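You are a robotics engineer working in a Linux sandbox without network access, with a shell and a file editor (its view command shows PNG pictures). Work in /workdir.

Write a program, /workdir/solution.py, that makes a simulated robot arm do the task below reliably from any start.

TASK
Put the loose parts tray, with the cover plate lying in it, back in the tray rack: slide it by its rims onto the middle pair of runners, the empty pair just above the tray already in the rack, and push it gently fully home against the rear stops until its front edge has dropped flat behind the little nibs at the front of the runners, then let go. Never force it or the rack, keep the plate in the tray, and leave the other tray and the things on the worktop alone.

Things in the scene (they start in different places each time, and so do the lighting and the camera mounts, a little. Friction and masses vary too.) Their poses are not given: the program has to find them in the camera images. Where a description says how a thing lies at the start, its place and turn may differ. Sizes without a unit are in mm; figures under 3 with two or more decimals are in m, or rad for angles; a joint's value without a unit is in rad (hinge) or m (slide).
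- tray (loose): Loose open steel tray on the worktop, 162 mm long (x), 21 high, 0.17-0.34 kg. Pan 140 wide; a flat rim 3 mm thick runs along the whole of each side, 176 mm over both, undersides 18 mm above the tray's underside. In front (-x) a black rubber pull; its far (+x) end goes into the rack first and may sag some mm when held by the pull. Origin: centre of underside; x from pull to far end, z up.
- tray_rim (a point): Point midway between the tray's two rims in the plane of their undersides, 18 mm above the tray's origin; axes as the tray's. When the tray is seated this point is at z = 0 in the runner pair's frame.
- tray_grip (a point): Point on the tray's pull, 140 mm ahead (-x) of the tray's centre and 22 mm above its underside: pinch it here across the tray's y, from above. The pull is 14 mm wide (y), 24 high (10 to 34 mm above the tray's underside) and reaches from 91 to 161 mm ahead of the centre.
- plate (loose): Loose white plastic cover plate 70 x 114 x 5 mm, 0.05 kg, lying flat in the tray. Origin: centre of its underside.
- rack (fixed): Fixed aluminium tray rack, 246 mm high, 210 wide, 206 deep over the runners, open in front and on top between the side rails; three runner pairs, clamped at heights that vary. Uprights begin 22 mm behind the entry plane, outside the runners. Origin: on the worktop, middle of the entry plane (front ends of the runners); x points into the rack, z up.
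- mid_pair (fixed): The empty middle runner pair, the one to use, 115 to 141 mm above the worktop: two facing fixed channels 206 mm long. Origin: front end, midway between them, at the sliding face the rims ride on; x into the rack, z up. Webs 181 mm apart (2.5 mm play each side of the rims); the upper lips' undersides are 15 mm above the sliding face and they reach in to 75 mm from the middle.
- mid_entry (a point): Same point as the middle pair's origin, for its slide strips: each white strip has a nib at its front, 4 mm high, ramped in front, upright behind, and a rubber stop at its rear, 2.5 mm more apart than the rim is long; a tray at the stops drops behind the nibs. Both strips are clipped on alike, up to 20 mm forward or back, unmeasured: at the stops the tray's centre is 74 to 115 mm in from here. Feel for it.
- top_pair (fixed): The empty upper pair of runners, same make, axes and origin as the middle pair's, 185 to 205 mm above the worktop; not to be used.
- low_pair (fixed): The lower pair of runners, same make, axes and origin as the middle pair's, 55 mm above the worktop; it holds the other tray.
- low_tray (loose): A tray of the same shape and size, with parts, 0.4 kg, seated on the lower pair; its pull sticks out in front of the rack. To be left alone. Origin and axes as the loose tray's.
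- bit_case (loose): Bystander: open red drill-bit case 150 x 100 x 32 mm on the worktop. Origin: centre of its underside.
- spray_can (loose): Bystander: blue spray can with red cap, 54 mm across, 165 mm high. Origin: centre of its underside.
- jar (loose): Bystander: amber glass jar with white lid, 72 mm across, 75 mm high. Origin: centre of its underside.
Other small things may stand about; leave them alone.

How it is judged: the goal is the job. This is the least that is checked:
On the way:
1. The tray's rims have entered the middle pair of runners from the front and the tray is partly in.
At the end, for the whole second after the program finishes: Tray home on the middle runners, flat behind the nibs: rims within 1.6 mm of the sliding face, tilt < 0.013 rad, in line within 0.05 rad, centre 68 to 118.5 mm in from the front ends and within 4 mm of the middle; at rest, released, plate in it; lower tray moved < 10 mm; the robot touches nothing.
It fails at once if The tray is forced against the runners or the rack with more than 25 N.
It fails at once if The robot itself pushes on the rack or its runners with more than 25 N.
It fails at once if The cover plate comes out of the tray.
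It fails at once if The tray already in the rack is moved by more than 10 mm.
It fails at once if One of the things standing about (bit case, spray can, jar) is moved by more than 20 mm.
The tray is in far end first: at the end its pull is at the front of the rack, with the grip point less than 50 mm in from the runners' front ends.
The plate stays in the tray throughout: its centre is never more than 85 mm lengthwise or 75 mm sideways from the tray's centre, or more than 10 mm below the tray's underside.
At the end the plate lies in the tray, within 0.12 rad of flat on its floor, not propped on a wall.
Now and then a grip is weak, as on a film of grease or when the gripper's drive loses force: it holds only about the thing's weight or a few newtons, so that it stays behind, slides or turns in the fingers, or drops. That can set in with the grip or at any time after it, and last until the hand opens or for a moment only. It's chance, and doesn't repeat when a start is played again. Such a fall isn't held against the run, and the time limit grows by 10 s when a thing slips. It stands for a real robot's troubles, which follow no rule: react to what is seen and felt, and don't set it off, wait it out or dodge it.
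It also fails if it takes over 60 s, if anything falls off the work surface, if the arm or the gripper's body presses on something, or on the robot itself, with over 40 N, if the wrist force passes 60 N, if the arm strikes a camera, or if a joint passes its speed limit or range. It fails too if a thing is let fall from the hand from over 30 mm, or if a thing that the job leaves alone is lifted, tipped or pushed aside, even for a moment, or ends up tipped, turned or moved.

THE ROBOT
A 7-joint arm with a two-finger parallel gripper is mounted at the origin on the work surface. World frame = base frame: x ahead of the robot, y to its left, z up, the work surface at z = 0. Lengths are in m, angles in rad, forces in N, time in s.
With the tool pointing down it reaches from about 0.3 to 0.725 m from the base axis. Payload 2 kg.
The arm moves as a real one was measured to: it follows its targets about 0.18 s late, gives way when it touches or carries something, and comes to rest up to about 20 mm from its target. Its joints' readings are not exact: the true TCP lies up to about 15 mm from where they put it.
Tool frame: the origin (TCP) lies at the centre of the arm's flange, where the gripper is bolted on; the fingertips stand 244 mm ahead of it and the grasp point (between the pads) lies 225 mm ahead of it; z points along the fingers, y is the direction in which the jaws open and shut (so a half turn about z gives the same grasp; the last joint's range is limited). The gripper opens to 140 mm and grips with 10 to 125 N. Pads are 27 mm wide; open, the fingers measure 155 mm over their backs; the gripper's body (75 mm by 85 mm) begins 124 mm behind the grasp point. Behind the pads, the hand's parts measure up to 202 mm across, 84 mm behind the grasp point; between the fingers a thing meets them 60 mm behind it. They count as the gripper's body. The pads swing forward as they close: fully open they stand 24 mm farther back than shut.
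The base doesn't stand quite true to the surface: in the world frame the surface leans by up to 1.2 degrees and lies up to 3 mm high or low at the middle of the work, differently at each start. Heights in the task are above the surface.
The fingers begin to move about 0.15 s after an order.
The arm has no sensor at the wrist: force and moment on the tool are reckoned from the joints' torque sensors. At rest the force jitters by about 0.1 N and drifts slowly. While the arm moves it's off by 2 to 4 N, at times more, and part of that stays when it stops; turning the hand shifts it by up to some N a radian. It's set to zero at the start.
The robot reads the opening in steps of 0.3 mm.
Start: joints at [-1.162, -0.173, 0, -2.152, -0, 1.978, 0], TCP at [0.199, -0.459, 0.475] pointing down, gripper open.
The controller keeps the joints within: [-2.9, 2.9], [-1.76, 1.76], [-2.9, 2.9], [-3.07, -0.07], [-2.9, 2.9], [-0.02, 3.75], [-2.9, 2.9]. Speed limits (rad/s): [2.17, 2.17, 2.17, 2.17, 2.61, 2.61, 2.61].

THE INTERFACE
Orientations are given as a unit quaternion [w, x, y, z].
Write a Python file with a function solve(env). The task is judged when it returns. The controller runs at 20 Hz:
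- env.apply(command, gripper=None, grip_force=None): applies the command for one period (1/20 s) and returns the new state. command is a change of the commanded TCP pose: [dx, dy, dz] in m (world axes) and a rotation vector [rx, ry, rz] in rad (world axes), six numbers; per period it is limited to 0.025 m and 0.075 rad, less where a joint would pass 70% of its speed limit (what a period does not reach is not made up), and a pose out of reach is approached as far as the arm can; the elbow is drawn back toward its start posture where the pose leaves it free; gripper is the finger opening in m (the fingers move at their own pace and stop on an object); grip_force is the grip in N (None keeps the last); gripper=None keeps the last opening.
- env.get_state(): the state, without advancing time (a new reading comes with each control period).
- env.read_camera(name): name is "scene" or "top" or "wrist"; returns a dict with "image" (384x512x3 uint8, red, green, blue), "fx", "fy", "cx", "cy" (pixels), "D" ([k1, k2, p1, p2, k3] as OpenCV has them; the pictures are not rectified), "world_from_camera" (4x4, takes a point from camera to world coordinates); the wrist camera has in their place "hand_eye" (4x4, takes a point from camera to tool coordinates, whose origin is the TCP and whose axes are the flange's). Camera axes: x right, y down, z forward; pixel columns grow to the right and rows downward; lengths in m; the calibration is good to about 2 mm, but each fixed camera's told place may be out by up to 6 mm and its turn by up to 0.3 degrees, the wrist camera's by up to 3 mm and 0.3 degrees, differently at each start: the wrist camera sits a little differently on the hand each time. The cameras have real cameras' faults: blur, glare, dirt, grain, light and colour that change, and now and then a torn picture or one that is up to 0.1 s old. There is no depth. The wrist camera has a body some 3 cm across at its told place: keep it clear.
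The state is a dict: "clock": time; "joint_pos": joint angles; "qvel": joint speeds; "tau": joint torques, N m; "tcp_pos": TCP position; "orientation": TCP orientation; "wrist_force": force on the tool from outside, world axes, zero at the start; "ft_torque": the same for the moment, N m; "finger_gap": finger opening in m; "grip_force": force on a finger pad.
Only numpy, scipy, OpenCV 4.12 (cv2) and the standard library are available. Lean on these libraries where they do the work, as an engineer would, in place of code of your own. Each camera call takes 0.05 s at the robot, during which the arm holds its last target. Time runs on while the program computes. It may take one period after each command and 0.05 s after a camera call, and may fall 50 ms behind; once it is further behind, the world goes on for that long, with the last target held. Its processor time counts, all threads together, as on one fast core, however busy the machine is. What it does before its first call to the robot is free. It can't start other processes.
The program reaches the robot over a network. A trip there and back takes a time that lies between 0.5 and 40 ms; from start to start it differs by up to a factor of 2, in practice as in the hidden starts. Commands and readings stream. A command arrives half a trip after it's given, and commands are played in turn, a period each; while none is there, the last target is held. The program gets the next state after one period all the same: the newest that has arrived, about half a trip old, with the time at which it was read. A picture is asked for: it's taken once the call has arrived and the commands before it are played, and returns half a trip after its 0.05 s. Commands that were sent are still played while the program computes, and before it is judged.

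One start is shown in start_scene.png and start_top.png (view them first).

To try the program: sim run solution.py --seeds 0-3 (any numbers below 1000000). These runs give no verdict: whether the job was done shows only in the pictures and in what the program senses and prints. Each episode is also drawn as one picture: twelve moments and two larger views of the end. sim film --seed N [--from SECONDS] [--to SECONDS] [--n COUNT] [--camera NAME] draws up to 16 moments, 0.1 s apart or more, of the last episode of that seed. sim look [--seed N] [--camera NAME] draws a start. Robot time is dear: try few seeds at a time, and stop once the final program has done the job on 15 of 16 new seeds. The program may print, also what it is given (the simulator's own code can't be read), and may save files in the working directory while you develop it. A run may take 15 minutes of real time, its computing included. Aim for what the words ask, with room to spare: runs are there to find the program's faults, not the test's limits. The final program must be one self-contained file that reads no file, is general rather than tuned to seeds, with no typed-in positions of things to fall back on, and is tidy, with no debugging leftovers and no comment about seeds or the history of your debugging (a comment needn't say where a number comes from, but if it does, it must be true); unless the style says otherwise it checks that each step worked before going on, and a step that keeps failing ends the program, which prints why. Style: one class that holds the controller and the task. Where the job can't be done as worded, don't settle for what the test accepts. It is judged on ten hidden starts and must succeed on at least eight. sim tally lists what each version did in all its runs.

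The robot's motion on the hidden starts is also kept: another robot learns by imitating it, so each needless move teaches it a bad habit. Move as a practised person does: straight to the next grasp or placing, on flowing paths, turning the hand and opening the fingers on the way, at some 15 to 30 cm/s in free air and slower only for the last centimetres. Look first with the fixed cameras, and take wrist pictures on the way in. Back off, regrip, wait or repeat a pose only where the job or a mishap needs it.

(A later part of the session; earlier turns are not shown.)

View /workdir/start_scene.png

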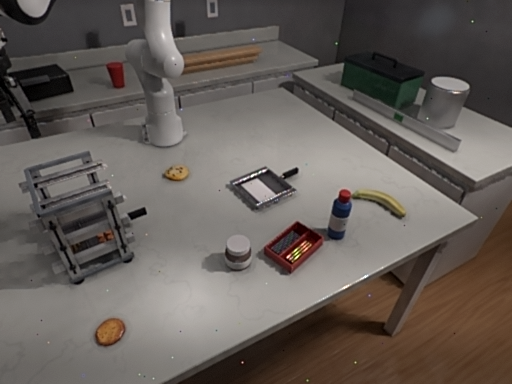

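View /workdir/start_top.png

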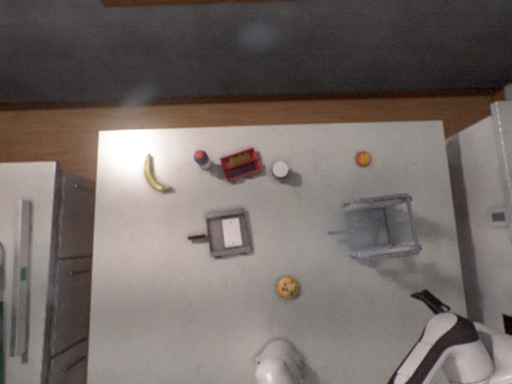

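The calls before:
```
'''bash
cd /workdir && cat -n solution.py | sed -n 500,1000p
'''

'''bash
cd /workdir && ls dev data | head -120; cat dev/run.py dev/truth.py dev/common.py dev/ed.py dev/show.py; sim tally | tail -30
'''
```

```text
   500	        """Keep a reading, and work out where the arm should be by now, following its targets late."""
   501	        for moment in np.linspace(self.clock, state["clock"], 5)[[1, 3]]:
   502	            target = [T for sent, T in self.targets if sent <= moment - DELAY][-1]
   503	            self.expected = blend(self.expected, target, 1 - np.exp((self.clock - state["clock"]) / 2 / LAG))
   504	        self.state, self.clock = state, state["clock"]
   505	        self.tool, self.jacobian = kinematics(state["joint_pos"])
   506	        self.history.append(state)
   507	
   508	    @property
   509	    def hand(self):
   510	        return self.target @ TOOL_HAND
   511	
   512	    def step(self, hand=None):
   513	        """Steer to a hand pose for one period, making up for the joints' friction and the arm's give."""
   514	        target = self.target if hand is None else hand @ HAND_TOOL
   515	        J, joint_speeds = self.jacobian, self.state["qvel"]
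   516	        to_joints = np.linalg.pinv(J)
   517	        error = twist_between(self.tool, self.expected)
   518	
   519	        planned = to_joints @ twist_between(self.target, target)
   520	        self.joint_stride = np.abs(planned).max()
   521	        elbow_drift = joint_speeds - to_joints @ J @ joint_speeds
   522	        wanted = planned + PERIOD * (2.5 * to_joints @ error + elbow_drift)
   523	        self.rubbing = np.clip(self.rubbing + np.clip(wanted / 0.003, -0.6, 0.6), -1, 1)
   524	        stiffness = JOINT_STIFFNESS + J.T @ TOOL_STIFFNESS @ J
   525	        friction = J @ np.linalg.solve(stiffness, JOINT_FRICTION * self.rubbing)
   526	
   527	        self.trim += 2.2 * PERIOD * error
   528	        centre, room = (0, (0.04, 0.1)) if self.trim_anchor is None else (self.trim_anchor, (0.004, 0.012))
   529	        self.trim = centre + np.clip(self.trim - centre, -np.repeat(room, 3), np.repeat(room, 3))
   530	
   531	        needed = twist_between(self.command, moved(target, friction + self.trim + 0.15 * error))
   532	        change = needed / max(1, np.linalg.norm(needed[:3]) / 0.0245, np.linalg.norm(needed[3:]) / 0.074,
   533	                              np.abs(to_joints @ needed).max() / 0.065)
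   534	        self.command = moved(self.command, change)
   535	        self.target, self.stepped_at = target, self.clock
   536	        self.targets.append((self.clock, moved(target, change - needed)))
   537	        self.take_state(self.env.apply(change, gripper=self.gap, grip_force=GRIP_FORCE))
   538	        self.update_frames(0.3)
   539	
   540	    def comply(self, on):
   541	        """In contact the controller may correct only a little, so that it forces nothing."""
   542	        self.trim_anchor = self.trim.copy() if on else None
   543	
   544	    def advance(self, limit):
   545	        """The distance to go in this period, at a speed that makes for `limit` and suits the joints."""
   546	        elapsed = np.clip(self.clock - self.stepped_at, PERIOD, 2.5 * PERIOD)
   547	        if self.speed > 0.1:
   548	            limit = min(limit, max(0.1, 0.7 * self.stride / (self.joint_stride + 1e-6)))
   549	        self.speed = min(limit, self.speed + 0.6 * elapsed)
   550	        self.stride = min(self.speed * elapsed, 0.022)
   551	        return self.stride
   552	
   553	    def follow(self, plan, cruise, arrival=0.0):
   554	        """Follow the spline on the poses that plan() gives; yields the distance left each period."""
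   555	        start, grid = coordinates(self.hand), np.linspace(0, 1, 100)
   556	        path = spline([start] + plan(), grid)
   557	        flange = path[:, :3] + Rotation.from_euler("xyz", path[:, 3:]).apply(HAND_TOOL[:3, 3])
   558	        legs = [np.linalg.norm(np.diff(p, axis=0), axis=1) for p in (path[:, :3], flange, 0.27 * path[:, 3:])]
   559	        lengths = np.r_[0, np.cumsum(np.max(legs, axis=0))]
   560	        left = lengths[-1]
   561	        while left > 0:
   562	            left -= self.advance(min(cruise, np.sqrt(0.55 * left + arrival ** 2), 0.025 + arrival + 2.8 * left))
   563	            self.step(pose(*spline([start] + plan(), np.interp(lengths[-1] - left, lengths, grid))))
   564	            yield left
   565	        self.speed = arrival
   566	
   567	    def move_by(self, *shifts, cruise=0.2):
   568	        """Move the hand on a curve through shifts (forward, up) from where it is."""
   569	        start = coordinates(self.hand)
   570	        ahead = np.array([np.cos(start[5]), np.sin(start[5])])
   571	        points = [start + np.r_[forward * ahead, up, 0, 0, 0] for forward, up in shifts]
   572	        for _ in self.follow(lambda: points, cruise):
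   573	            pass
   574	
   575	    def load(self, newest, count):
   576	        """The median force and moment in some past readings, at the tray's far end in the entry's axes."""
   577	        states = list(self.history)[::-1][newest:newest + count]
   578	        force, moment = np.split(np.median([np.r_[s["wrist_force"], s["ft_torque"]] for s in states], axis=0), 2)
   579	        moment = moment - np.cross((self.tool @ self.hold @ FAR_END - self.tool)[:3, 3], force)
   580	        return np.r_[force @ self.entry[:3, :3], moment @ self.entry[:3, :3]]
   581	
   582	    def guard(self):
   583	        """On a knock in free air, go back to a pose from just before it and raise a Mishap."""
   584	        forces = np.array([s["wrist_force"] for s in self.history])
   585	        if len(forces) > 12 and np.linalg.norm(forces[-2:].mean(0) - np.median(forces[:-6], axis=0)) > 12:
   586	            before = kinematics(self.history[-5]["joint_pos"])[0] @ TOOL_HAND
   587	            self.comply(True)
   588	            for _ in range(6):
   589	                self.step(before)
   590	            raise Mishap("something was touched on the way")
   591	
   592	    # ------------------------------------------------------------ seeing
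   593	
   594	    def camera_pose(self, joints):
   595	        tool = kinematics(joints + self.calibration[:7])[0]
   596	        return tool @ self.hand_eye @ moved(np.eye(4), self.calibration[7:])
   597	
   598	    def update_frames(self, share):
   599	        """Let the frames that the hand is steered by glide toward the latest estimates."""
   600	        as_read = self.tool @ self.hand_eye @ inv(self.camera_pose(self.state["joint_pos"]))
   601	        tray = as_read @ self.poses["tray"]
   602	        entry = as_read @ self.poses["rack"] @ pose(0, *(self.nudge + [0, self.models["rack"].slides[0]]))
   603	        self.tray = tray if share == 1 else blend(self.tray, tray, share)
   604	        self.entry = entry if share == 1 else blend(self.entry, entry, share)
   605	        if self.held is not None and not self.inside:
   606	            self.hold = blend(self.hold, self.held, share)
   607	
   608	    def fixed_views(self):
   609	        pictures = [self.env.read_camera(name) for name in ("top", "scene")]
   610	        return [make_view(picture, picture["world_from_camera"]) for picture in pictures]
   611	
   612	    def wrist_view(self):
   613	        before = self.state
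   614	        picture = self.env.read_camera("wrist")
   615	        self.take_state(self.env.get_state())
   616	        self.looked_at = self.clock
   617	        joints = 0.75 * before["joint_pos"] + 0.25 * self.state["joint_pos"]
   618	        view = make_view(picture, self.camera_pose(joints), min(before["finger_gap"], self.state["finger_gap"], OPENING))
   619	        view.joints, view.joint_speeds = joints, self.state["qvel"]
   620	        return view
   621	
   622	    def due(self, interval):
   623	        return self.clock - self.looked_at >= interval - 0.01
   624	
   625	    def best_fit(self, views, name, guesses):
   626	        """The guess that matches the views best, as fitted to the first of them, and its match."""
   627	        trials = [[fit(view, self.models[name], guess, SURVEY_DOUBT) for view in views] for guess in guesses]
   628	        best = max(trials, key=lambda fits: np.prod([f.match + 0.03 for f in fits]))
   629	        return best[0].pose, np.mean([f.match for f in best])
   630	
   631	    def survey(self):
   632	        """Find the rack, the tray and the spray can with the fixed cameras."""
   633	        for _ in range(3):
   634	            views = self.fixed_views()
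   635	            rack, rack_match = self.best_fit(views, "rack", candidates(views, RACK_OUTLINE, 3))
   636	            outside = [T for T in candidates(views, TRAY_OUTLINE, 5)
   637	                       if np.linalg.norm((T - rack @ pose(0.09))[:2, 3]) > 0.15]
   638	            tray, tray_match = self.best_fit(views, "tray", outside[:3]) if outside else (None, 0)
   639	            if min(rack_match, tray_match) > 0.18:
   640	                self.poses = {name: pose(*coordinates(T) * [1, 1, 0, 0, 0, 1])
   641	                              for name, T in (("rack", rack), ("tray", tray))}
   642	                self.can = place(inv(self.poses["rack"]), [*find_can(views), 0])
   643	                side = fit(views[-1], self.models["rack"], self.poses["rack"], SURVEY_DOUBT)
   644	                self.vote(views[-1], side.pose)
   645	                self.take_state(self.env.get_state())
   646	                self.update_frames(1)
   647	                return
   648	        raise Failure("the fixed cameras do not show the rack and the tray")
   649	
   650	    def vote(self, view, rack):
   651	        """Add a view's evidence on the heights of the runners."""
   652	        model = self.models["rack"]
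   653	        self.votes += slide_votes(view, model, rack)
   654	        model.slides = SLIDE_RANGES[range(3), self.votes.argmax(1)]
   655	
   656	    def observe(self, view, name):
   657	        """Refine a standing thing's pose, and the arm's calibration with it, by a wrist view."""
   658	        model, T = self.models[name], self.poses[name]
   659	        view.pose = self.camera_pose(view.joints)
   660	        tool, J = kinematics(view.joints)
   661	        sensitivity = np.zeros((6, 25))
   662	        sensitivity[:, SLOTS[name]] = np.eye(6)
   663	        sensitivity[:, 12:19] = -twists_at(T, J, tool[:3, 3])
   664	        sensitivity[:, 19:] = -twists_at(T, block_diag(*[view.pose[:3, :3]] * 2), view.pose[:3, 3])
   665	        mistiming = 0.03 * sensitivity[:, 12:19] @ view.joint_speeds
   666	        noise = FIT_NOISE + np.outer(mistiming, mistiming)
   667	        blocker = None
   668	        if self.held is not None:
   669	            blocker = self.models["tray"], view.pose @ inv(self.hand_eye) @ self.held
   670	        found = fit(view, model, T, sensitivity @ self.doubt @ sensitivity.T + noise + SEARCH_MARGIN, blocker)
   671	        if found.match < GOOD_MATCH:
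   672	            return False
   673	        correction, doubt, surprise = fuse(self.doubt, sensitivity, noise, found)
   674	        if surprise > 30:
   675	            self.doubt[SLOTS[name], SLOTS[name]] += SEARCH_MARGIN
   676	            return False
   677	        self.doubt = doubt
   678	        self.doubt[SLOTS[name], SLOTS[name]] += 0.25 * FIT_NOISE
   679	        self.calibration += correction[12:]
   680	        for key, slot in SLOTS.items():
   681	            self.poses[key] = self.poses[key] @ moved(np.eye(4), correction[slot])
   682	        if name == "rack" and self.held is None:
   683	            self.vote(view, found.pose)
   684	            model.trusted[:] = 1
   685	        self.sightings[name] += 1
   686	        return True
   687	
   688	    def observe_held(self, view):
   689	        """Track the tray in the hand; it can turn about the pinch and slide between the pads."""
   690	        guess = view.pose @ inv(self.hand_eye) @ self.held
   691	        blocker, doubt = self.rack_in_way(), self.held_doubt + CREEP
   692	        found = fit(view, self.models["tray"], guess, doubt, blocker, wide=False)
   693	        if found.match < max(0.9 * self.held_match, GOOD_MATCH):
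   694	            slipped = fit(view, self.models["tray"], guess, doubt + SLIP, blocker)
   695	            if slipped.match > 1.15 * found.match:
   696	                found, doubt = slipped, doubt + SLIP
   697	        self.misses = self.misses + 1 if found.match < max(0.6 * self.held_match, GOOD_MATCH) else 0
   698	        if not self.misses:
   699	            correction, self.held_doubt, _ = fuse(doubt, np.eye(6), FIT_NOISE, found)
   700	            self.held = self.held @ moved(np.eye(4), correction)
   701	            self.held_match += 0.5 * (min(found.match, 0.5) - self.held_match)
   702	
   703	    def grip_shift(self):
   704	        """How far the pull has moved from where the hand was meant to hold it, in the tray's axes."""
   705	        return place(self.grip @ HAND_TOOL @ self.held, GRIP_POINT) - GRIP_POINT
   706	
   707	    def watch(self, interval, rack=False):
   708	        """Take a wrist picture if one is due, and raise a Mishap if the tray has slipped."""
   709	        if self.state["finger_gap"] < 0.004:
   710	            raise Mishap("the tray slipped out of the fingers")
   711	        if not self.due(0.1 if self.misses else interval):
   712	            return
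   713	        view = self.wrist_view()
   714	        self.observe_held(view)
   715	        turn = twist_between(np.eye(4), self.grip @ HAND_TOOL @ self.held)[4]
   716	        if self.misses > 1 or abs(turn) > 0.12 or (np.abs(self.grip_shift()) > [0.025, 0.012, 0.016]).any():
   717	            raise Mishap("the tray slipped in the fingers")
   718	        if rack and not self.misses:
   719	            self.observe(view, "rack")
   720	
   721	    def in_view(self, name):
   722	        """Whether the wrist camera looks at the thing from its front."""
   723	        seen = inv(self.camera_pose(self.state["joint_pos"])) @ self.poses[name]
   724	        x, y, z = place(seen, {"rack": [0.04, 0, 0.1], "tray": [0, 0, 0.02]}[name])
   725	        return abs(x) < 0.6 * z and -0.75 * z < y < -0.03 * z and seen[0, 1] < -0.6
   726	
   727	    # ------------------------------------------------------------ planning
   728	
   729	    def hand_for(self, tray):
   730	        """The hand's pose that gives the held tray a pose in the entry's frame."""
   731	        return self.entry @ tray @ inv(self.hold) @ TOOL_HAND
   732	
   733	    def hand_at(self, depth):
   734	        return self.hand_for(slide_pose(depth, self.tilt, self.swing))
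   735	
   736	    def far_end(self):
   737	        """Where the held tray's far end is in the entry's frame."""
   738	        return (inv(self.entry) @ self.tool @ self.held @ FAR_END)[:3, 3]
   739	
   740	    def can_at_entry(self):
   741	        return self.can - [0, 0, self.models["rack"].slides[0]]
   742	
   743	    def choose_entry(self):
   744	        """The plainest way into the runners that leaves room to the spray can."""
   745	        can, best = self.can_at_entry(), (-np.inf,)
   746	        for tilt, swing, first in itertools.product((0, 0.12, 0.2, 0.28), (0, 0.05, 0.1), (-0.045, -0.033)):
< truncated lines 248-253 >
...< 0:
   753	            raise Failure(f"the spray can stands in the only way into the runners, by {-1000 * best[1]:.0f} mm")
   754	        self.first_depth, self.tilt, self.swing = best[2]
   755	
   756	    def choose_grip(self):
   757	        """Lean the hand back as far as the arm's reach allows; with less lean, pinch nearer the pan."""
   758	        stations = [self.tray, pose(z=0.06) @ self.tray]
   759	        if not self.inside:
   760	            stations += [self.entry @ slide_pose(d, self.tilt, self.swing) for d in (self.first_depth - 0.015, 0.04)]
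   761	        for lean in np.radians(np.arange(36, -1, -2)):
   762	            forward = np.interp(lean, np.radians([20, 32]), [0.02, 0])
   763	            self.grip = pose(*GRIP_POINT + [forward, 0, 0], pitch=-lean) @ pose(z=0.011)
   764	            if all(reachable(T @ self.grip) for T in stations):
   765	                return
   766	
   767	    def way_in(self, start, rack):
   768	        """Over the rack, past its front so that the camera sees into it, and down to the pull."""
   769	        grasp = coordinates(self.tray @ self.grip)
   770	        above = grasp + [0, 0, 0.07, 0, 0, 0]
   771	        front = coordinates(rack @ pose(-0.10, 0, 0.33, pitch=-0.5))
   772	        front[0] += 0.3 * (above[0] - front[0])
   773	        rise = start + (front - start) * [0, 0.2, 1.2, 0, 0, 0.2]
   774	        over = start + (front - start) * [0.7, 0.6, 1.3, 0, 0.7, 0.75]
   775	        near = above + (front - above) * [0.15, 0.15, 0.5, 0, 0, 0.15]
   776	        return [rise, over, front, near, above, grasp]
   777	
   778	    def way_back(self, start):
   779	        """To the pull again: straight if it still lies between the fingers, else from above."""
   780	        grasp = coordinates(self.tray @ self.grip)
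   781	        if np.linalg.norm((start - grasp)[:2]) < 0.02 or self.inside:
   782	            return [grasp]
   783	        height = max(start[2], grasp[2] + 0.06)
   784	        return [np.r_[start[:2], height, start[3:]], np.r_[grasp[:2], height, grasp[3:]], grasp]
   785	
   786	    def way_to_rack(self, start, bend, rise):
   787	        """Up, clear of the rack's front and the lower tray's pull, and into line with the runners."""
   788	        far = inv(self.entry) @ pose(*start) @ HAND_TOOL @ self.hold @ FAR_END
   789	        depth = far[0, 3] + 0.088 * abs(far[0, 1])
   790	        inward, away = np.r_[self.entry[:2, 0], 0, 0, 0, 0], np.r_[self.entry[:2, 1], 0, 0, 0, 0]
   791	        away *= -np.sign(self.can[1])
   792	        up = np.array([0, 0, rise, 0, 0, 0])
   793	        under_pull = abs(far[1, 3]) < 0.13
   794	        back = min(0, (-0.095 if under_pull else -0.06) - depth)
   795	        clear = start + inward * back
   796	        end = coordinates(self.hand_at(self.first_depth))
   797	        run_up = 0.015 if bend else np.clip(self.first_depth - depth / 2, 0.03, 0.09)
   798	        lined_up = end - run_up * inward
   799	        lift = clear + (end - start) * [0, 0, 0.55 - self.tilt / 2, 0, 0, 0] + up / 2
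   800	        high = clear + (lined_up - clear) * [0.3, 0.3, 1, 1, 1, 0.3] + bend * away + up
   801	        way = [lift, high, lined_up + up / 2, end]
   802	        if back < -0.015 and under_pull:
   803	            way.insert(0, clear + [0, 0, 0.012, 0, 0, 0])
   804	        if bend:
   805	            way.insert(-2, lined_up + min(bend, 0.05) * away - 0.015 * inward + up)
   806	        return way
   807	
   808	    def choose_detour(self, start):
   809	        """The least sideways bend and extra height of the carry that leave room to the spray can."""
   810	        to_entry, to_tray, best = inv(self.entry), HAND_TOOL @ self.hold, (-np.inf,)
   811	        for rise, bend in itertools.product((0, 0.04, 0.08), (0, 0.02, 0.05, 0.1)):
   812	            path = spline([start] + self.way_to_rack(start, bend, rise), np.linspace(0, 1, 25))
   813	            rooms = [clearance([to_entry @ pose(*p) @ to_tray for p in part], self.can_at_entry())
   814	                     for part in (path, path[[0, -1]])]
   815	            best = max(best, (min(rooms[0], ENOUGH_ROOM) - 0.02 * (bend + rise), bend, rise))
   816	            if rooms[0] > min(ENOUGH_ROOM, rooms[1] - 0.002):
   817	                break
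   818	        return best[1:]
   819	
   820	    # ------------------------------------------------------------ the steps
   821	
   822	    def reach_for_pull(self, first):
   823	        """Bring the open fingers round the pull, looking at the rack and the tray on the way."""
   824	        self.choose_grip()
   825	        self.comply(False)
   826	        self.gap = OPENING
   827	        start, rack = coordinates(self.hand), self.poses["rack"]
   828	        for left in self.follow(lambda: self.way_in(start, rack) if first else self.way_back(start), 0.28):
   829	            self.guard()
   830	            names = [name for name in SLOTS if self.in_view(name) and not self.inside]
   831	            if names and left > 0.004 and self.due(0.22):
   832	                view = self.wrist_view()
   833	                for name in names:
   834	                    self.observe(view, name)
   835	            if left < 0.03 and not self.sightings["tray"]:
   836	                raise Mishap("the wrist camera does not show the tray where it should be")
   837	        for _ in range(30):
   838	            if np.linalg.norm((self.tool @ TOOL_HAND - self.tray @ self.grip)[:3, 3]) < 0.005:
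   839	                return
   840	            self.step(self.tray @ self.grip)
   841	            self.guard()
   842	        raise Mishap("the hand did not get to the pull")
   843	
   844	    def close_fingers(self):
   845	        self.gap = 0.0
   846	        self.comply(True)
   847	        for _ in range(30):
   848	            self.step(self.tray @ self.grip)
   849	            gaps = [s["finger_gap"] for s in list(self.history)[-3:]]
   850	            if gaps[-1] < 0.03 and np.ptp(gaps) < 4e-4:
   851	                break
   852	        if not 0.004 < self.state["finger_gap"] < 0.018:
   853	            raise Mishap("the fingers did not close on the pull")
   854	        if self.worktop is None:
   855	            self.worktop = self.poses["tray"]
   856	        self.hold = self.held = inv(self.tool) @ self.tray
   857	        self.held_doubt = variances(0.002, 0.003, 0.002, 0.01, 0.01, 0.015)
   858	        self.held_match, self.misses = 0.0, 0
   859	        view = self.wrist_view()
   860	        guess = view.pose @ inv(self.hand_eye) @ self.held
   861	        found = fit(view, self.models["tray"], guess, self.held_doubt, self.rack_in_way())
   862	        if found.match > GOOD_MATCH:
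   863	            correction, self.held_doubt, _ = fuse(self.held_doubt, np.eye(6), FIT_NOISE, found)
   864	            self.hold = self.held = self.held @ moved(np.eye(4), correction)
   865	            self.held_match = found.match
   866	
   867	    def rack_in_way(self):
   868	        return (self.models["rack"], self.poses["rack"]) if self.inside else None
   869	
   870	    def carry(self):
   871	        self.comply(False)
   872	        start = coordinates(self.hand)
   873	        detour = self.choose_detour(start)
   874	        self.doubt[:6, :6] += variances(5e-4, 5e-4, 0.001, 0.001, 0.002, 0.001)
   875	        for left in self.follow(lambda: self.way_to_rack(start, *detour), 0.22, arrival=0.04):
   876	            self.guard()
   877	            self.watch(0.25, rack=left < 0.04)
   878	
   879	    def deeper(self, depth, limit):
   880	        """The next depth along the slide, for a speed limit that holds for the hand."""
   881	        here, there = (slide_pose(d, self.tilt, self.swing) for d in (depth, depth + 0.002))
   882	        stretch = np.linalg.norm(place(there, GRIP_POINT) - place(here, GRIP_POINT)) / 0.002
   883	        return depth + self.advance(limit) / stretch
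   884	
   885	    def blocked(self, push, limit):
   886	        """Whether the tray meets resistance: some force with the arm falling behind, or much force."""
   887	        lag = ((self.expected - self.tool) @ self.hold @ FAR_END)[:3, 3] @ self.entry[:3, 0]
   888	        return -push[0] > np.interp(lag, [0.001, 0.003, 0.012], [2 * limit, limit, 2]) or np.linalg.norm(push[:3]) > 12
   889	
   890	    def enter(self):
   891	        """Put the rims' far ends into the channels, feeling for their front edges."""
   892	        depth, lead = self.first_depth, 0.088 * abs(self.swing)
   893	        for attempt in range(5):
   894	            rest, waited = self.load(0, 5), 0
   895	            while True:
   896	                error = self.far_end() - (slide_pose(depth, self.tilt, self.swing) @ FAR_END)[:3, 3]
   897	                waiting = (np.abs(error[1:]) > [0.0014, 0.0025]).any() and -0.014 < depth + lead < -0.002 and waited < 30
   898	                waited += waiting
   899	                depth = self.deeper(depth, 0.004 if waiting else 0.04)
   900	                self.step(self.hand_at(depth))
   901	                if depth < -0.025:
   902	                    rest = self.load(0, 6)
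   903	                elif depth > 0 and self.trim_anchor is None:
   904	                    self.comply(True)
   905	                push = self.load(0, 3) - rest
   906	                if self.blocked(push, 4.0):
   907	                    break
   908	                if self.far_end()[0] > 0.012:
   909	                    return depth, rest
   910	                self.watch(0.2, rack=True)
   911	
   912	            # One rim on a web turns the tray, and shows the side; otherwise the height is wrong.
   913	            lever = push[5] / max(-push[0], 2)
   914	            print(f"blocked at the entry, {lever * 1000:.0f} mm to the side")
   915	            if abs(lever) > 0.04 and attempt != 2:
   916	                self.nudge[0] -= 0.002 * np.sign(lever)
   917	            else:
   918	                self.nudge[1] = -0.003 if self.nudge[1] > 0 else 0.003
   919	            clear = self.far_end()[0] - 0.014
   920	            while depth > clear:
   921	                depth -= 0.003
   922	                self.step(self.hand_at(depth))
   923	            self.comply(False)
   924	            for _ in range(6):
   925	                self.step(self.hand_at(depth))
   926	                self.watch(0.15, rack=True)
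   927	            self.speed = 0.0
   928	        raise Failure("the tray does not go into the runners")
   929	
   930	    def slide_home(self, depth, rest):
   931	        """Slide the tray in until it is felt to meet the stops."""
   932	        self.inside = True
   933	        offset, slid = twist_between(self.hand_at(depth), self.hand), self.grip_shift()[0]
   934	        while True:
   935	            reached = self.far_end()[0]
   936	            ahead = max(HOME_DEPTHS[0] - 0.005 - reached - 0.25 * self.speed, 0)
   937	            depth = self.deeper(depth, min(0.11, np.sqrt(0.028 ** 2 + 0.4 * ahead)))
   938	            offset *= 0.85
   939	            self.step(moved(self.hand_at(depth), offset))
   940	            near_stops = self.far_end()[0] > HOME_DEPTHS[0] - 0.009
   941	            if self.blocked(self.load(0, 3) - rest, 4.5 if near_stops else 6.0):
   942	                if near_stops:
   943	                    return depth
   944	                raise Mishap("the tray sticks in the runners")
   945	            if reached > HOME_DEPTHS[1] + 0.012:
   946	                raise Mishap("the stops were not felt")
   947	            if near_stops and slid - self.grip_shift()[0] > 0.006:
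   948	                raise Mishap("the fingers slide along the pull")
   949	            if not near_stops:
   950	                rest += 0.1 * (self.load(4, 5) - rest)
   951	                slid = self.grip_shift()[0]
   952	            self.watch(0.3, rack=reached < 0.1)
   953	
   954	    def let_down(self, depth, push, pitch):
   955	        """Ease off until the tray is pushed in by no more than `push`, and lower its pull to a pitch."""
   956	        here = (inv(self.entry) @ self.tool @ self.hold @ FAR_END)[0, 3]
   957	        start = slide_pose(depth, self.tilt, self.swing)
   958	        offset = twist_between(self.hand_for(start), self.hand)
   959	        _, side, height, _, start_pitch, yaw = twist_between(np.eye(4), start @ FAR_END)
   960	        rest_height = -0.001 if pitch > -0.01 else height
   961	        for share in np.linspace(0, 1.3, 14)[1:]:
   962	            eased = np.interp(share, [0, 0.3, 1, 1.3], [depth, here + push, here + push, here - 0.002])
   963	            far = pose(eased, side, np.interp(share, [0, 1], [height, rest_height]),
   964	                       pitch=np.interp(share, [0, 1], [start_pitch, pitch]), yaw=yaw)
   965	            self.step(moved(self.hand_for(far @ inv(FAR_END)), offset))
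   966	
   967	    def open_fingers(self):
   968	        if self.held is not None:
   969	            self.poses["tray"] = self.camera_pose(self.state["joint_pos"]) @ inv(self.hand_eye) @ self.held
   970	        self.gap, self.held, self.speed = OPENING, None, 0.0
   971	        for _ in range(30):
   972	            self.step()
   973	            if self.state["finger_gap"] > 0.04:
   974	                return
   975	        raise Failure("the fingers do not open")
   976	
   977	    def check_home(self):
   978	        """See that the released tray lies where the hand left it, far enough in and down off the nibs."""
   979	        for _ in range(3):
   980	            view, model, left_at = self.wrist_view(), self.models["tray"], self.poses["tray"]
   981	            found = fit(view, model, left_at, 2 * CREEP + SEARCH_MARGIN / 4, self.rack_in_way(), wide=False)
   982	            elsewhere = fit(view, model, left_at, SLIP, self.rack_in_way())
   983	            if elsewhere.match > 1.15 * found.match:
   984	                found = elsewhere
   985	            if found.match > GOOD_MATCH:
   986	                seen = inv(self.poses["rack"] @ pose(z=self.models["rack"].slides[0])) @ found.pose
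   987	                centre, side, _ = place(seen, [0, 0, 0.018]) * 1000
   988	                rise = place(seen, [-0.12, 0, 0.018])[2] * 1000
   989	                report = f"centre {centre:.1f} mm in and {side:.1f} mm aside, pull {rise:.1f} mm above its seated height"
   990	                if centre > 69 and rise < 2.8:
   991	                    return report
   992	                raise Mishap(f"the tray is not home: {report}")
   993	            self.step()
   994	        raise Mishap("the tray is not seen in the rack")
   995	
   996	    # ------------------------------------------------------------ after a mishap
   997	
   998	    def set_down(self):
   999	        """Lower a slipped tray, which hangs with its far end on the worktop, letting it turn in the fingers."""
  1000	        self.gap = 0.0132
```

```text
data:
arm.npy
ex1.pkl
m2.pkl
r_000_479898.pkl
r_001_476479.pkl
r_002_465414.pkl
r_003_457355.pkl
r_004_513955.pkl
r_005_513955.pkl
r_006_474803.pkl
r_007_479898.pkl
r_008_474803.pkl
r_009_499427.pkl
r_010_486295.pkl
r_011_513021.pkl
r_012_468960.pkl
rack1.pkl
s0_0_476479.pkl
s0_10_513021.pkl
s0_11_455420.pkl
s0_1_479898.pkl
s0_2_465414.pkl
s0_3_457355.pkl
s0_4_474803.pkl
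s0_5_468960.pkl
s0_6_513955.pkl
s0_7_443413.pkl
s0_8_499427.pkl
s0_9_486295.pkl
traycases.pkl

dev:
armsim.py
bench.py
cap0.py
cfg.txt
common.py
ctl.py
dyn.py
dyn2.py
dyn3.py
dyn4.py
ed.py
explore1.py
fake.py
fake2.py
fitarm.py
fitarm2.py
kin.py
m1.py
m2.py
model.py
ortho.py
refit.py
resid.py
run.py
sheet.py
show.py
t1.py
t2.py
t3.py
t4.py
t5.py
t6.py
truth.py
vis.py
votes.py
import pickle,os,time,traceback,numpy as np
src=open('/workdir/solution.py').read(); S={'__name__':'sol'}; exec(compile(src,'solution.py','exec'),S)
CFG=eval(open('/workdir/dev/cfg.txt').read())
def solve(env):
    LOG=[];FITS=[];PICS=[];EV=[]; Base=S['TrayRacker']; fit0=S['fit']; me={}
    class Env:
        def __init__(s): s.t0=None
        def get_state(s): return env.get_state()
        def read_camera(s,n):
            p=env.read_camera(n); PICS.append(p); p['id']=len(PICS)-1; return p
        def apply(s,c,gripper=None,grip_force=None):
            r=me['r']; f=me.get('fault')
            if f:
                if s.t0 is None and r.held is not None and eval(f['when'],dict(r=r,phase=me['phase'],np=np)): s.t0=r.clock; print('%.2f FAULT'%r.clock,f)
                if s.t0 is not None and not f.get('done'):
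                    if r.clock-s.t0>f['dur'] or gripper>0.02: f['done']=True
                    else: gripper,grip_force=f['gap'],f['force']
            return env.apply(c,gripper=gripper,grip_force=grip_force)
    def fit(view,model,guess,doubt,blocker=None,wide=True):
        t=time.process_time(); f=fit0(view,model,guess,doubt,blocker,wide)
        FITS.append(dict(t=me['r'].clock,pic=view.picture['id'],cam=view.pose,name='rack' if len(model.bounds)>12 else 'tray',guess=guess,doubt=doubt,pose=f.pose,match=f.match,slides=model.slides.copy(),cpu=time.process_time()-t,phase=me['phase'],wide=wide,blocker=None if blocker is None else blocker[1],joints=getattr(view,'joints',None),qv=getattr(view,'joint_speeds',None),info=getattr(f,'info',None))); return f
    S['fit']=fit
    fuse0=S['fuse']
    def fuse(*a):
        o=fuse0(*a); FITS[-1].setdefault('surprise',o[2]); return o
    S['fuse']=fuse
    class R(Base):
        def __init__(s,e): me['r']=s; me['phase']='init'; Base.__init__(s,e)
        def step(s,hand=None):
            Base.step(s,hand); LOG.append(dict(state=s.state,phase=me['phase'],**{k:None if getattr(s,k) is None else np.copy(getattr(s,k)) for k in('tool','target','expected','command','trim','entry','tray','hold','held','calibration','grip')}))
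    def wrap(n):
        def f(s,*a,**k):
            me['phase']=n; EV.append('%s@%.1f'%(n,s.clock)); o=getattr(Base,n)(s,*a,**k)
            if n=='survey':
                key=int(abs(PICS[1]['world_from_camera'][0,3])*1e6); me['key']=key
                if CFG.get('fault'): me['fault']=dict(CFG['fault'])
            if n=='carry' and 'nudge' in CFG and not me.get('n'): s.nudge+=CFG['nudge']; me['n']=1
            return o
        setattr(R,n,f)
    for n in('survey','reach_for_pull','close_fingers','carry','enter','slide_home','let_down','open_fingers','check_home','set_down','find_tray_again','recover'):
        if hasattr(Base,n): wrap(n)
    S['TrayRacker']=R
    try: S['solve'](Env())
    except Exception: print(traceback.format_exc())
    finally:
        S['TrayRacker']=Base; S['fit']=fit0; S['fuse']=fuse0
        r=me['r']; print(' '.join(EV),'end@%.1f'%r.clock); print('lean',None if r.grip is None else np.degrees(-S['coordinates'](r.grip)[4]).round(),'entry',r.first_depth,r.tilt,r.swing,'can',r.can.round(3),'slides',r.models['rack'].slides.round(4),r.sightings)
        n=len([f for f in os.listdir('/workdir/data') if f.startswith('r_')])
        pickle.dump(dict(log=LOG,fits=FITS,pics=PICS,votes=r.votes,can=r.can),open('/workdir/data/r_%03d_%d.pkl'%(n,me.get('key',0)),'wb')); print('log',n,me.get('key'))
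import sys; sys.path[:0]=['dev','.']
from show import *; import solution as S
m=MODELS['tray']; S.W.update(black=3,crease=.6,sat=10); cases=[]; ims=[]
d=variances(.008,.008,.004,.01,.01,.03)
for n in range(1,13):
    D=load(n); seen=set()
    F=[f for f in D['fits'] if f['name']=='tray' and f['phase']=='reach_for_pull'][:3]
    if not F: continue
    g=F[0]['guess']
    for f in F[::-1]:
        v=view_of(D,f); rng=np.random.default_rng(0); R=[fit(v,m,x@moved(np.eye(4),np.sqrt(np.diag(d))*rng.standard_normal(6)),d) for x in (g,f['guess'])*6]
        b=max(R,key=lambda r:r.match); g=b.pose; cases.append((n,f['t'],v,b.pose)); ims.append(ov(D,dict(f,pose=b.pose,match=b.match),1.1,(106,0,300,260)))
ims+=[ims[0]*0]*(-len(ims)%6); cv2.imwrite('pics/o2.png',np.vstack([np.hstack(ims[i:i+6]) for i in range(0,len(ims),6)])[...,::-1])
pickle.dump(cases,open('data/traycases.pkl','wb'))
import pickle,glob,cv2,numpy as np
def load0(s): return pickle.load(open(glob.glob(f'/workdir/data/s0_{s}_*')[0],'rb'))
def proj(c,T,P):
    q=(P-T[:3,3])@T[:3,:3]; x=q[...,0]/q[...,2]; y=q[...,1]/q[...,2]; r=x*x+y*y
    k1,k2,p1,p2,k3=c['D']; f=1+r*(k1+r*(k2+r*k3))
    return np.stack([c['fx']*(x*f+2*p1*x*y+p2*(r+2*x*x))+c['cx'],c['fy']*(y*f+p1*(r+2*y*y)+2*p2*x*y)+c['cy']],-1)
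s=open('/workdir/solution.py').read()
def rep(a,b):
    global s
    assert s.count(a)==1,(a,s.count(a)); s=s.replace(a,b)
def between(a,b,new):
    global s
    i=s.index(a); j=s.index(b,i); s=s[:i]+new+s[j:]
def save(): open('/workdir/solution.py','w').write(s)
import sys,glob,pickle,os; os.environ['OMP_NUM_THREADS']='1'; sys.path[:0]=['dev','.']
from solution import *; from kin import plot; import model as M
np.set_printoptions(precision=1,suppress=True,linewidth=190)
def load(n): return pickle.load(open(glob.glob('/workdir/data/r_%03d_*'%int(n))[0],'rb'))
MODELS={"rack": build_model(rack_boxes(), 0.022), "tray": build_model(tray_boxes(), 0.018,[PAN])}
def view_of(D,f):
    L=D['log']; g=np.interp(f['t'],[l['state']['clock'] for l in L],[l['state']['finger_gap'] for l in L]); p=D['pics'][f['pic']]
    return make_view(p,f['cam'],min(g,.045) if 'hand_eye' in p else None)
def ov(D,f,z=2,crop=(56,0,400,230),im=None):
    m=MODELS[f['name']]; m.slides=f['slides']
    im=M.overlay(D['pics'][f['pic']],inv(f['pose'])@f['cam'],(solid(m)*1e3).reshape(-1,6),z,crop,im).copy()
    cv2.putText(im,'%.1f %s %.2f'%(f['t'],f['name'],f['match']),(5,im.shape[0]-8),0,.7,(0,255,0),2); return im
if __name__=='__main__':
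    D=load(sys.argv[1]); L=D['log']; t=[l['state']['clock'] for l in L]
    F=[f for f in D['fits'] if 'hand_eye' in D['pics'][f['pic']]]
    for f in F: print('%.2f %-14s %s m=%.2f s=%5.1f cpu=%2.0f'%(f['t'],f['phase'],f['name'],f['match'],f.get('surprise',-1),f['cpu']*1e3),twist_between(np.eye(4),inv(f['guess'])@f['pose'])*1e3,f['slides']*1e3 if f['name']=='rack' else '')
    E=[];FE=[];W=[];G=[];V=[]
    for l in L:
        R=l['entry'][:3,:3]; s=l['state']; H=l['held'] if l['held'] is not None else l['hold']
        P=TOOL_HAND if l['hold'] is None else l['hold']@FAR_END
        e=twist_between(l['expected']@P,l['tool']@P); E.append(np.r_[e[:3]@R,e[3:]@R]*1e3)
        FE.append(twist_between(np.eye(4),inv(l['entry'])@l['tool']@H@FAR_END)*1e3 if l['phase'] in('enter','slide_home','let_down','open_fingers') and H is not None else np.zeros(6))
        W.append(np.r_[s['wrist_force']@R,s['ft_torque']@R]); G.append([s['finger_gap']*1e3,s['grip_force']]); V.append((l['tool']@TOOL_HAND)[:3,3])
    E,FE,W,V=map(np.array,(E,FE,W,V)); v=np.gradient(V,t,axis=0)
    plot([('track err mm',np.clip(E[:,:3],-12,12)),('rot err',np.clip(E[:,3:],-30,30)),('far x',FE[:,0]),('far y z',np.clip(FE[:,1:3],-12,12)),('far rpy',FE[:,3:]),('force',W[:,:3]),('torque',W[:,3:]),('gap,grip',G),('vel',np.c_[v,np.linalg.norm(v,axis=1)])],'pics/o.png',t)
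    k=np.unique(np.linspace(0,len(F)-1,24).astype(int)) if len(sys.argv)<3 else [i for i,f in enumerate(F) if float(sys.argv[2])<=f['t']<=float(sys.argv[3])][:24]
    ims=[ov(D,F[i],1.25) for i in k]; ims+=[ims[0]*0]*(-len(ims)%4)
    cv2.imwrite('pics/o2.png',np.vstack([np.hstack(ims[i:i+4]) for i in range(0,len(ims),4)])[...,::-1])
version 1, dev/cap0.py: 2 runs, on seeds 0-1; peak wrist force 0 N, highest fall 0 mm, largest shift of a thing to be left alone 0 mm
version 2, dev/cap0.py: 10 runs, on seeds 2-11; peak wrist force 0 N, highest fall 0 mm, largest shift of a thing to be left alone 0 mm
version 3, dev/explore1.py: 1 runs, on seeds 1; peak wrist force 2 N, highest fall 0 mm, largest shift of a thing to be left alone 0 mm
version 4, dev/run.py: 5 runs, on seeds 0-3,6; peak wrist force 12 N, highest fall 6 mm, largest shift of a thing to be left alone 0 mm
version 5, dev/run.py: 8 runs, on seeds 1,4-6,8-10; peak wrist force 42 N, highest fall 3 mm, largest shift of a thing to be left alone 0 mm
The program as it stands hasn't run.
```

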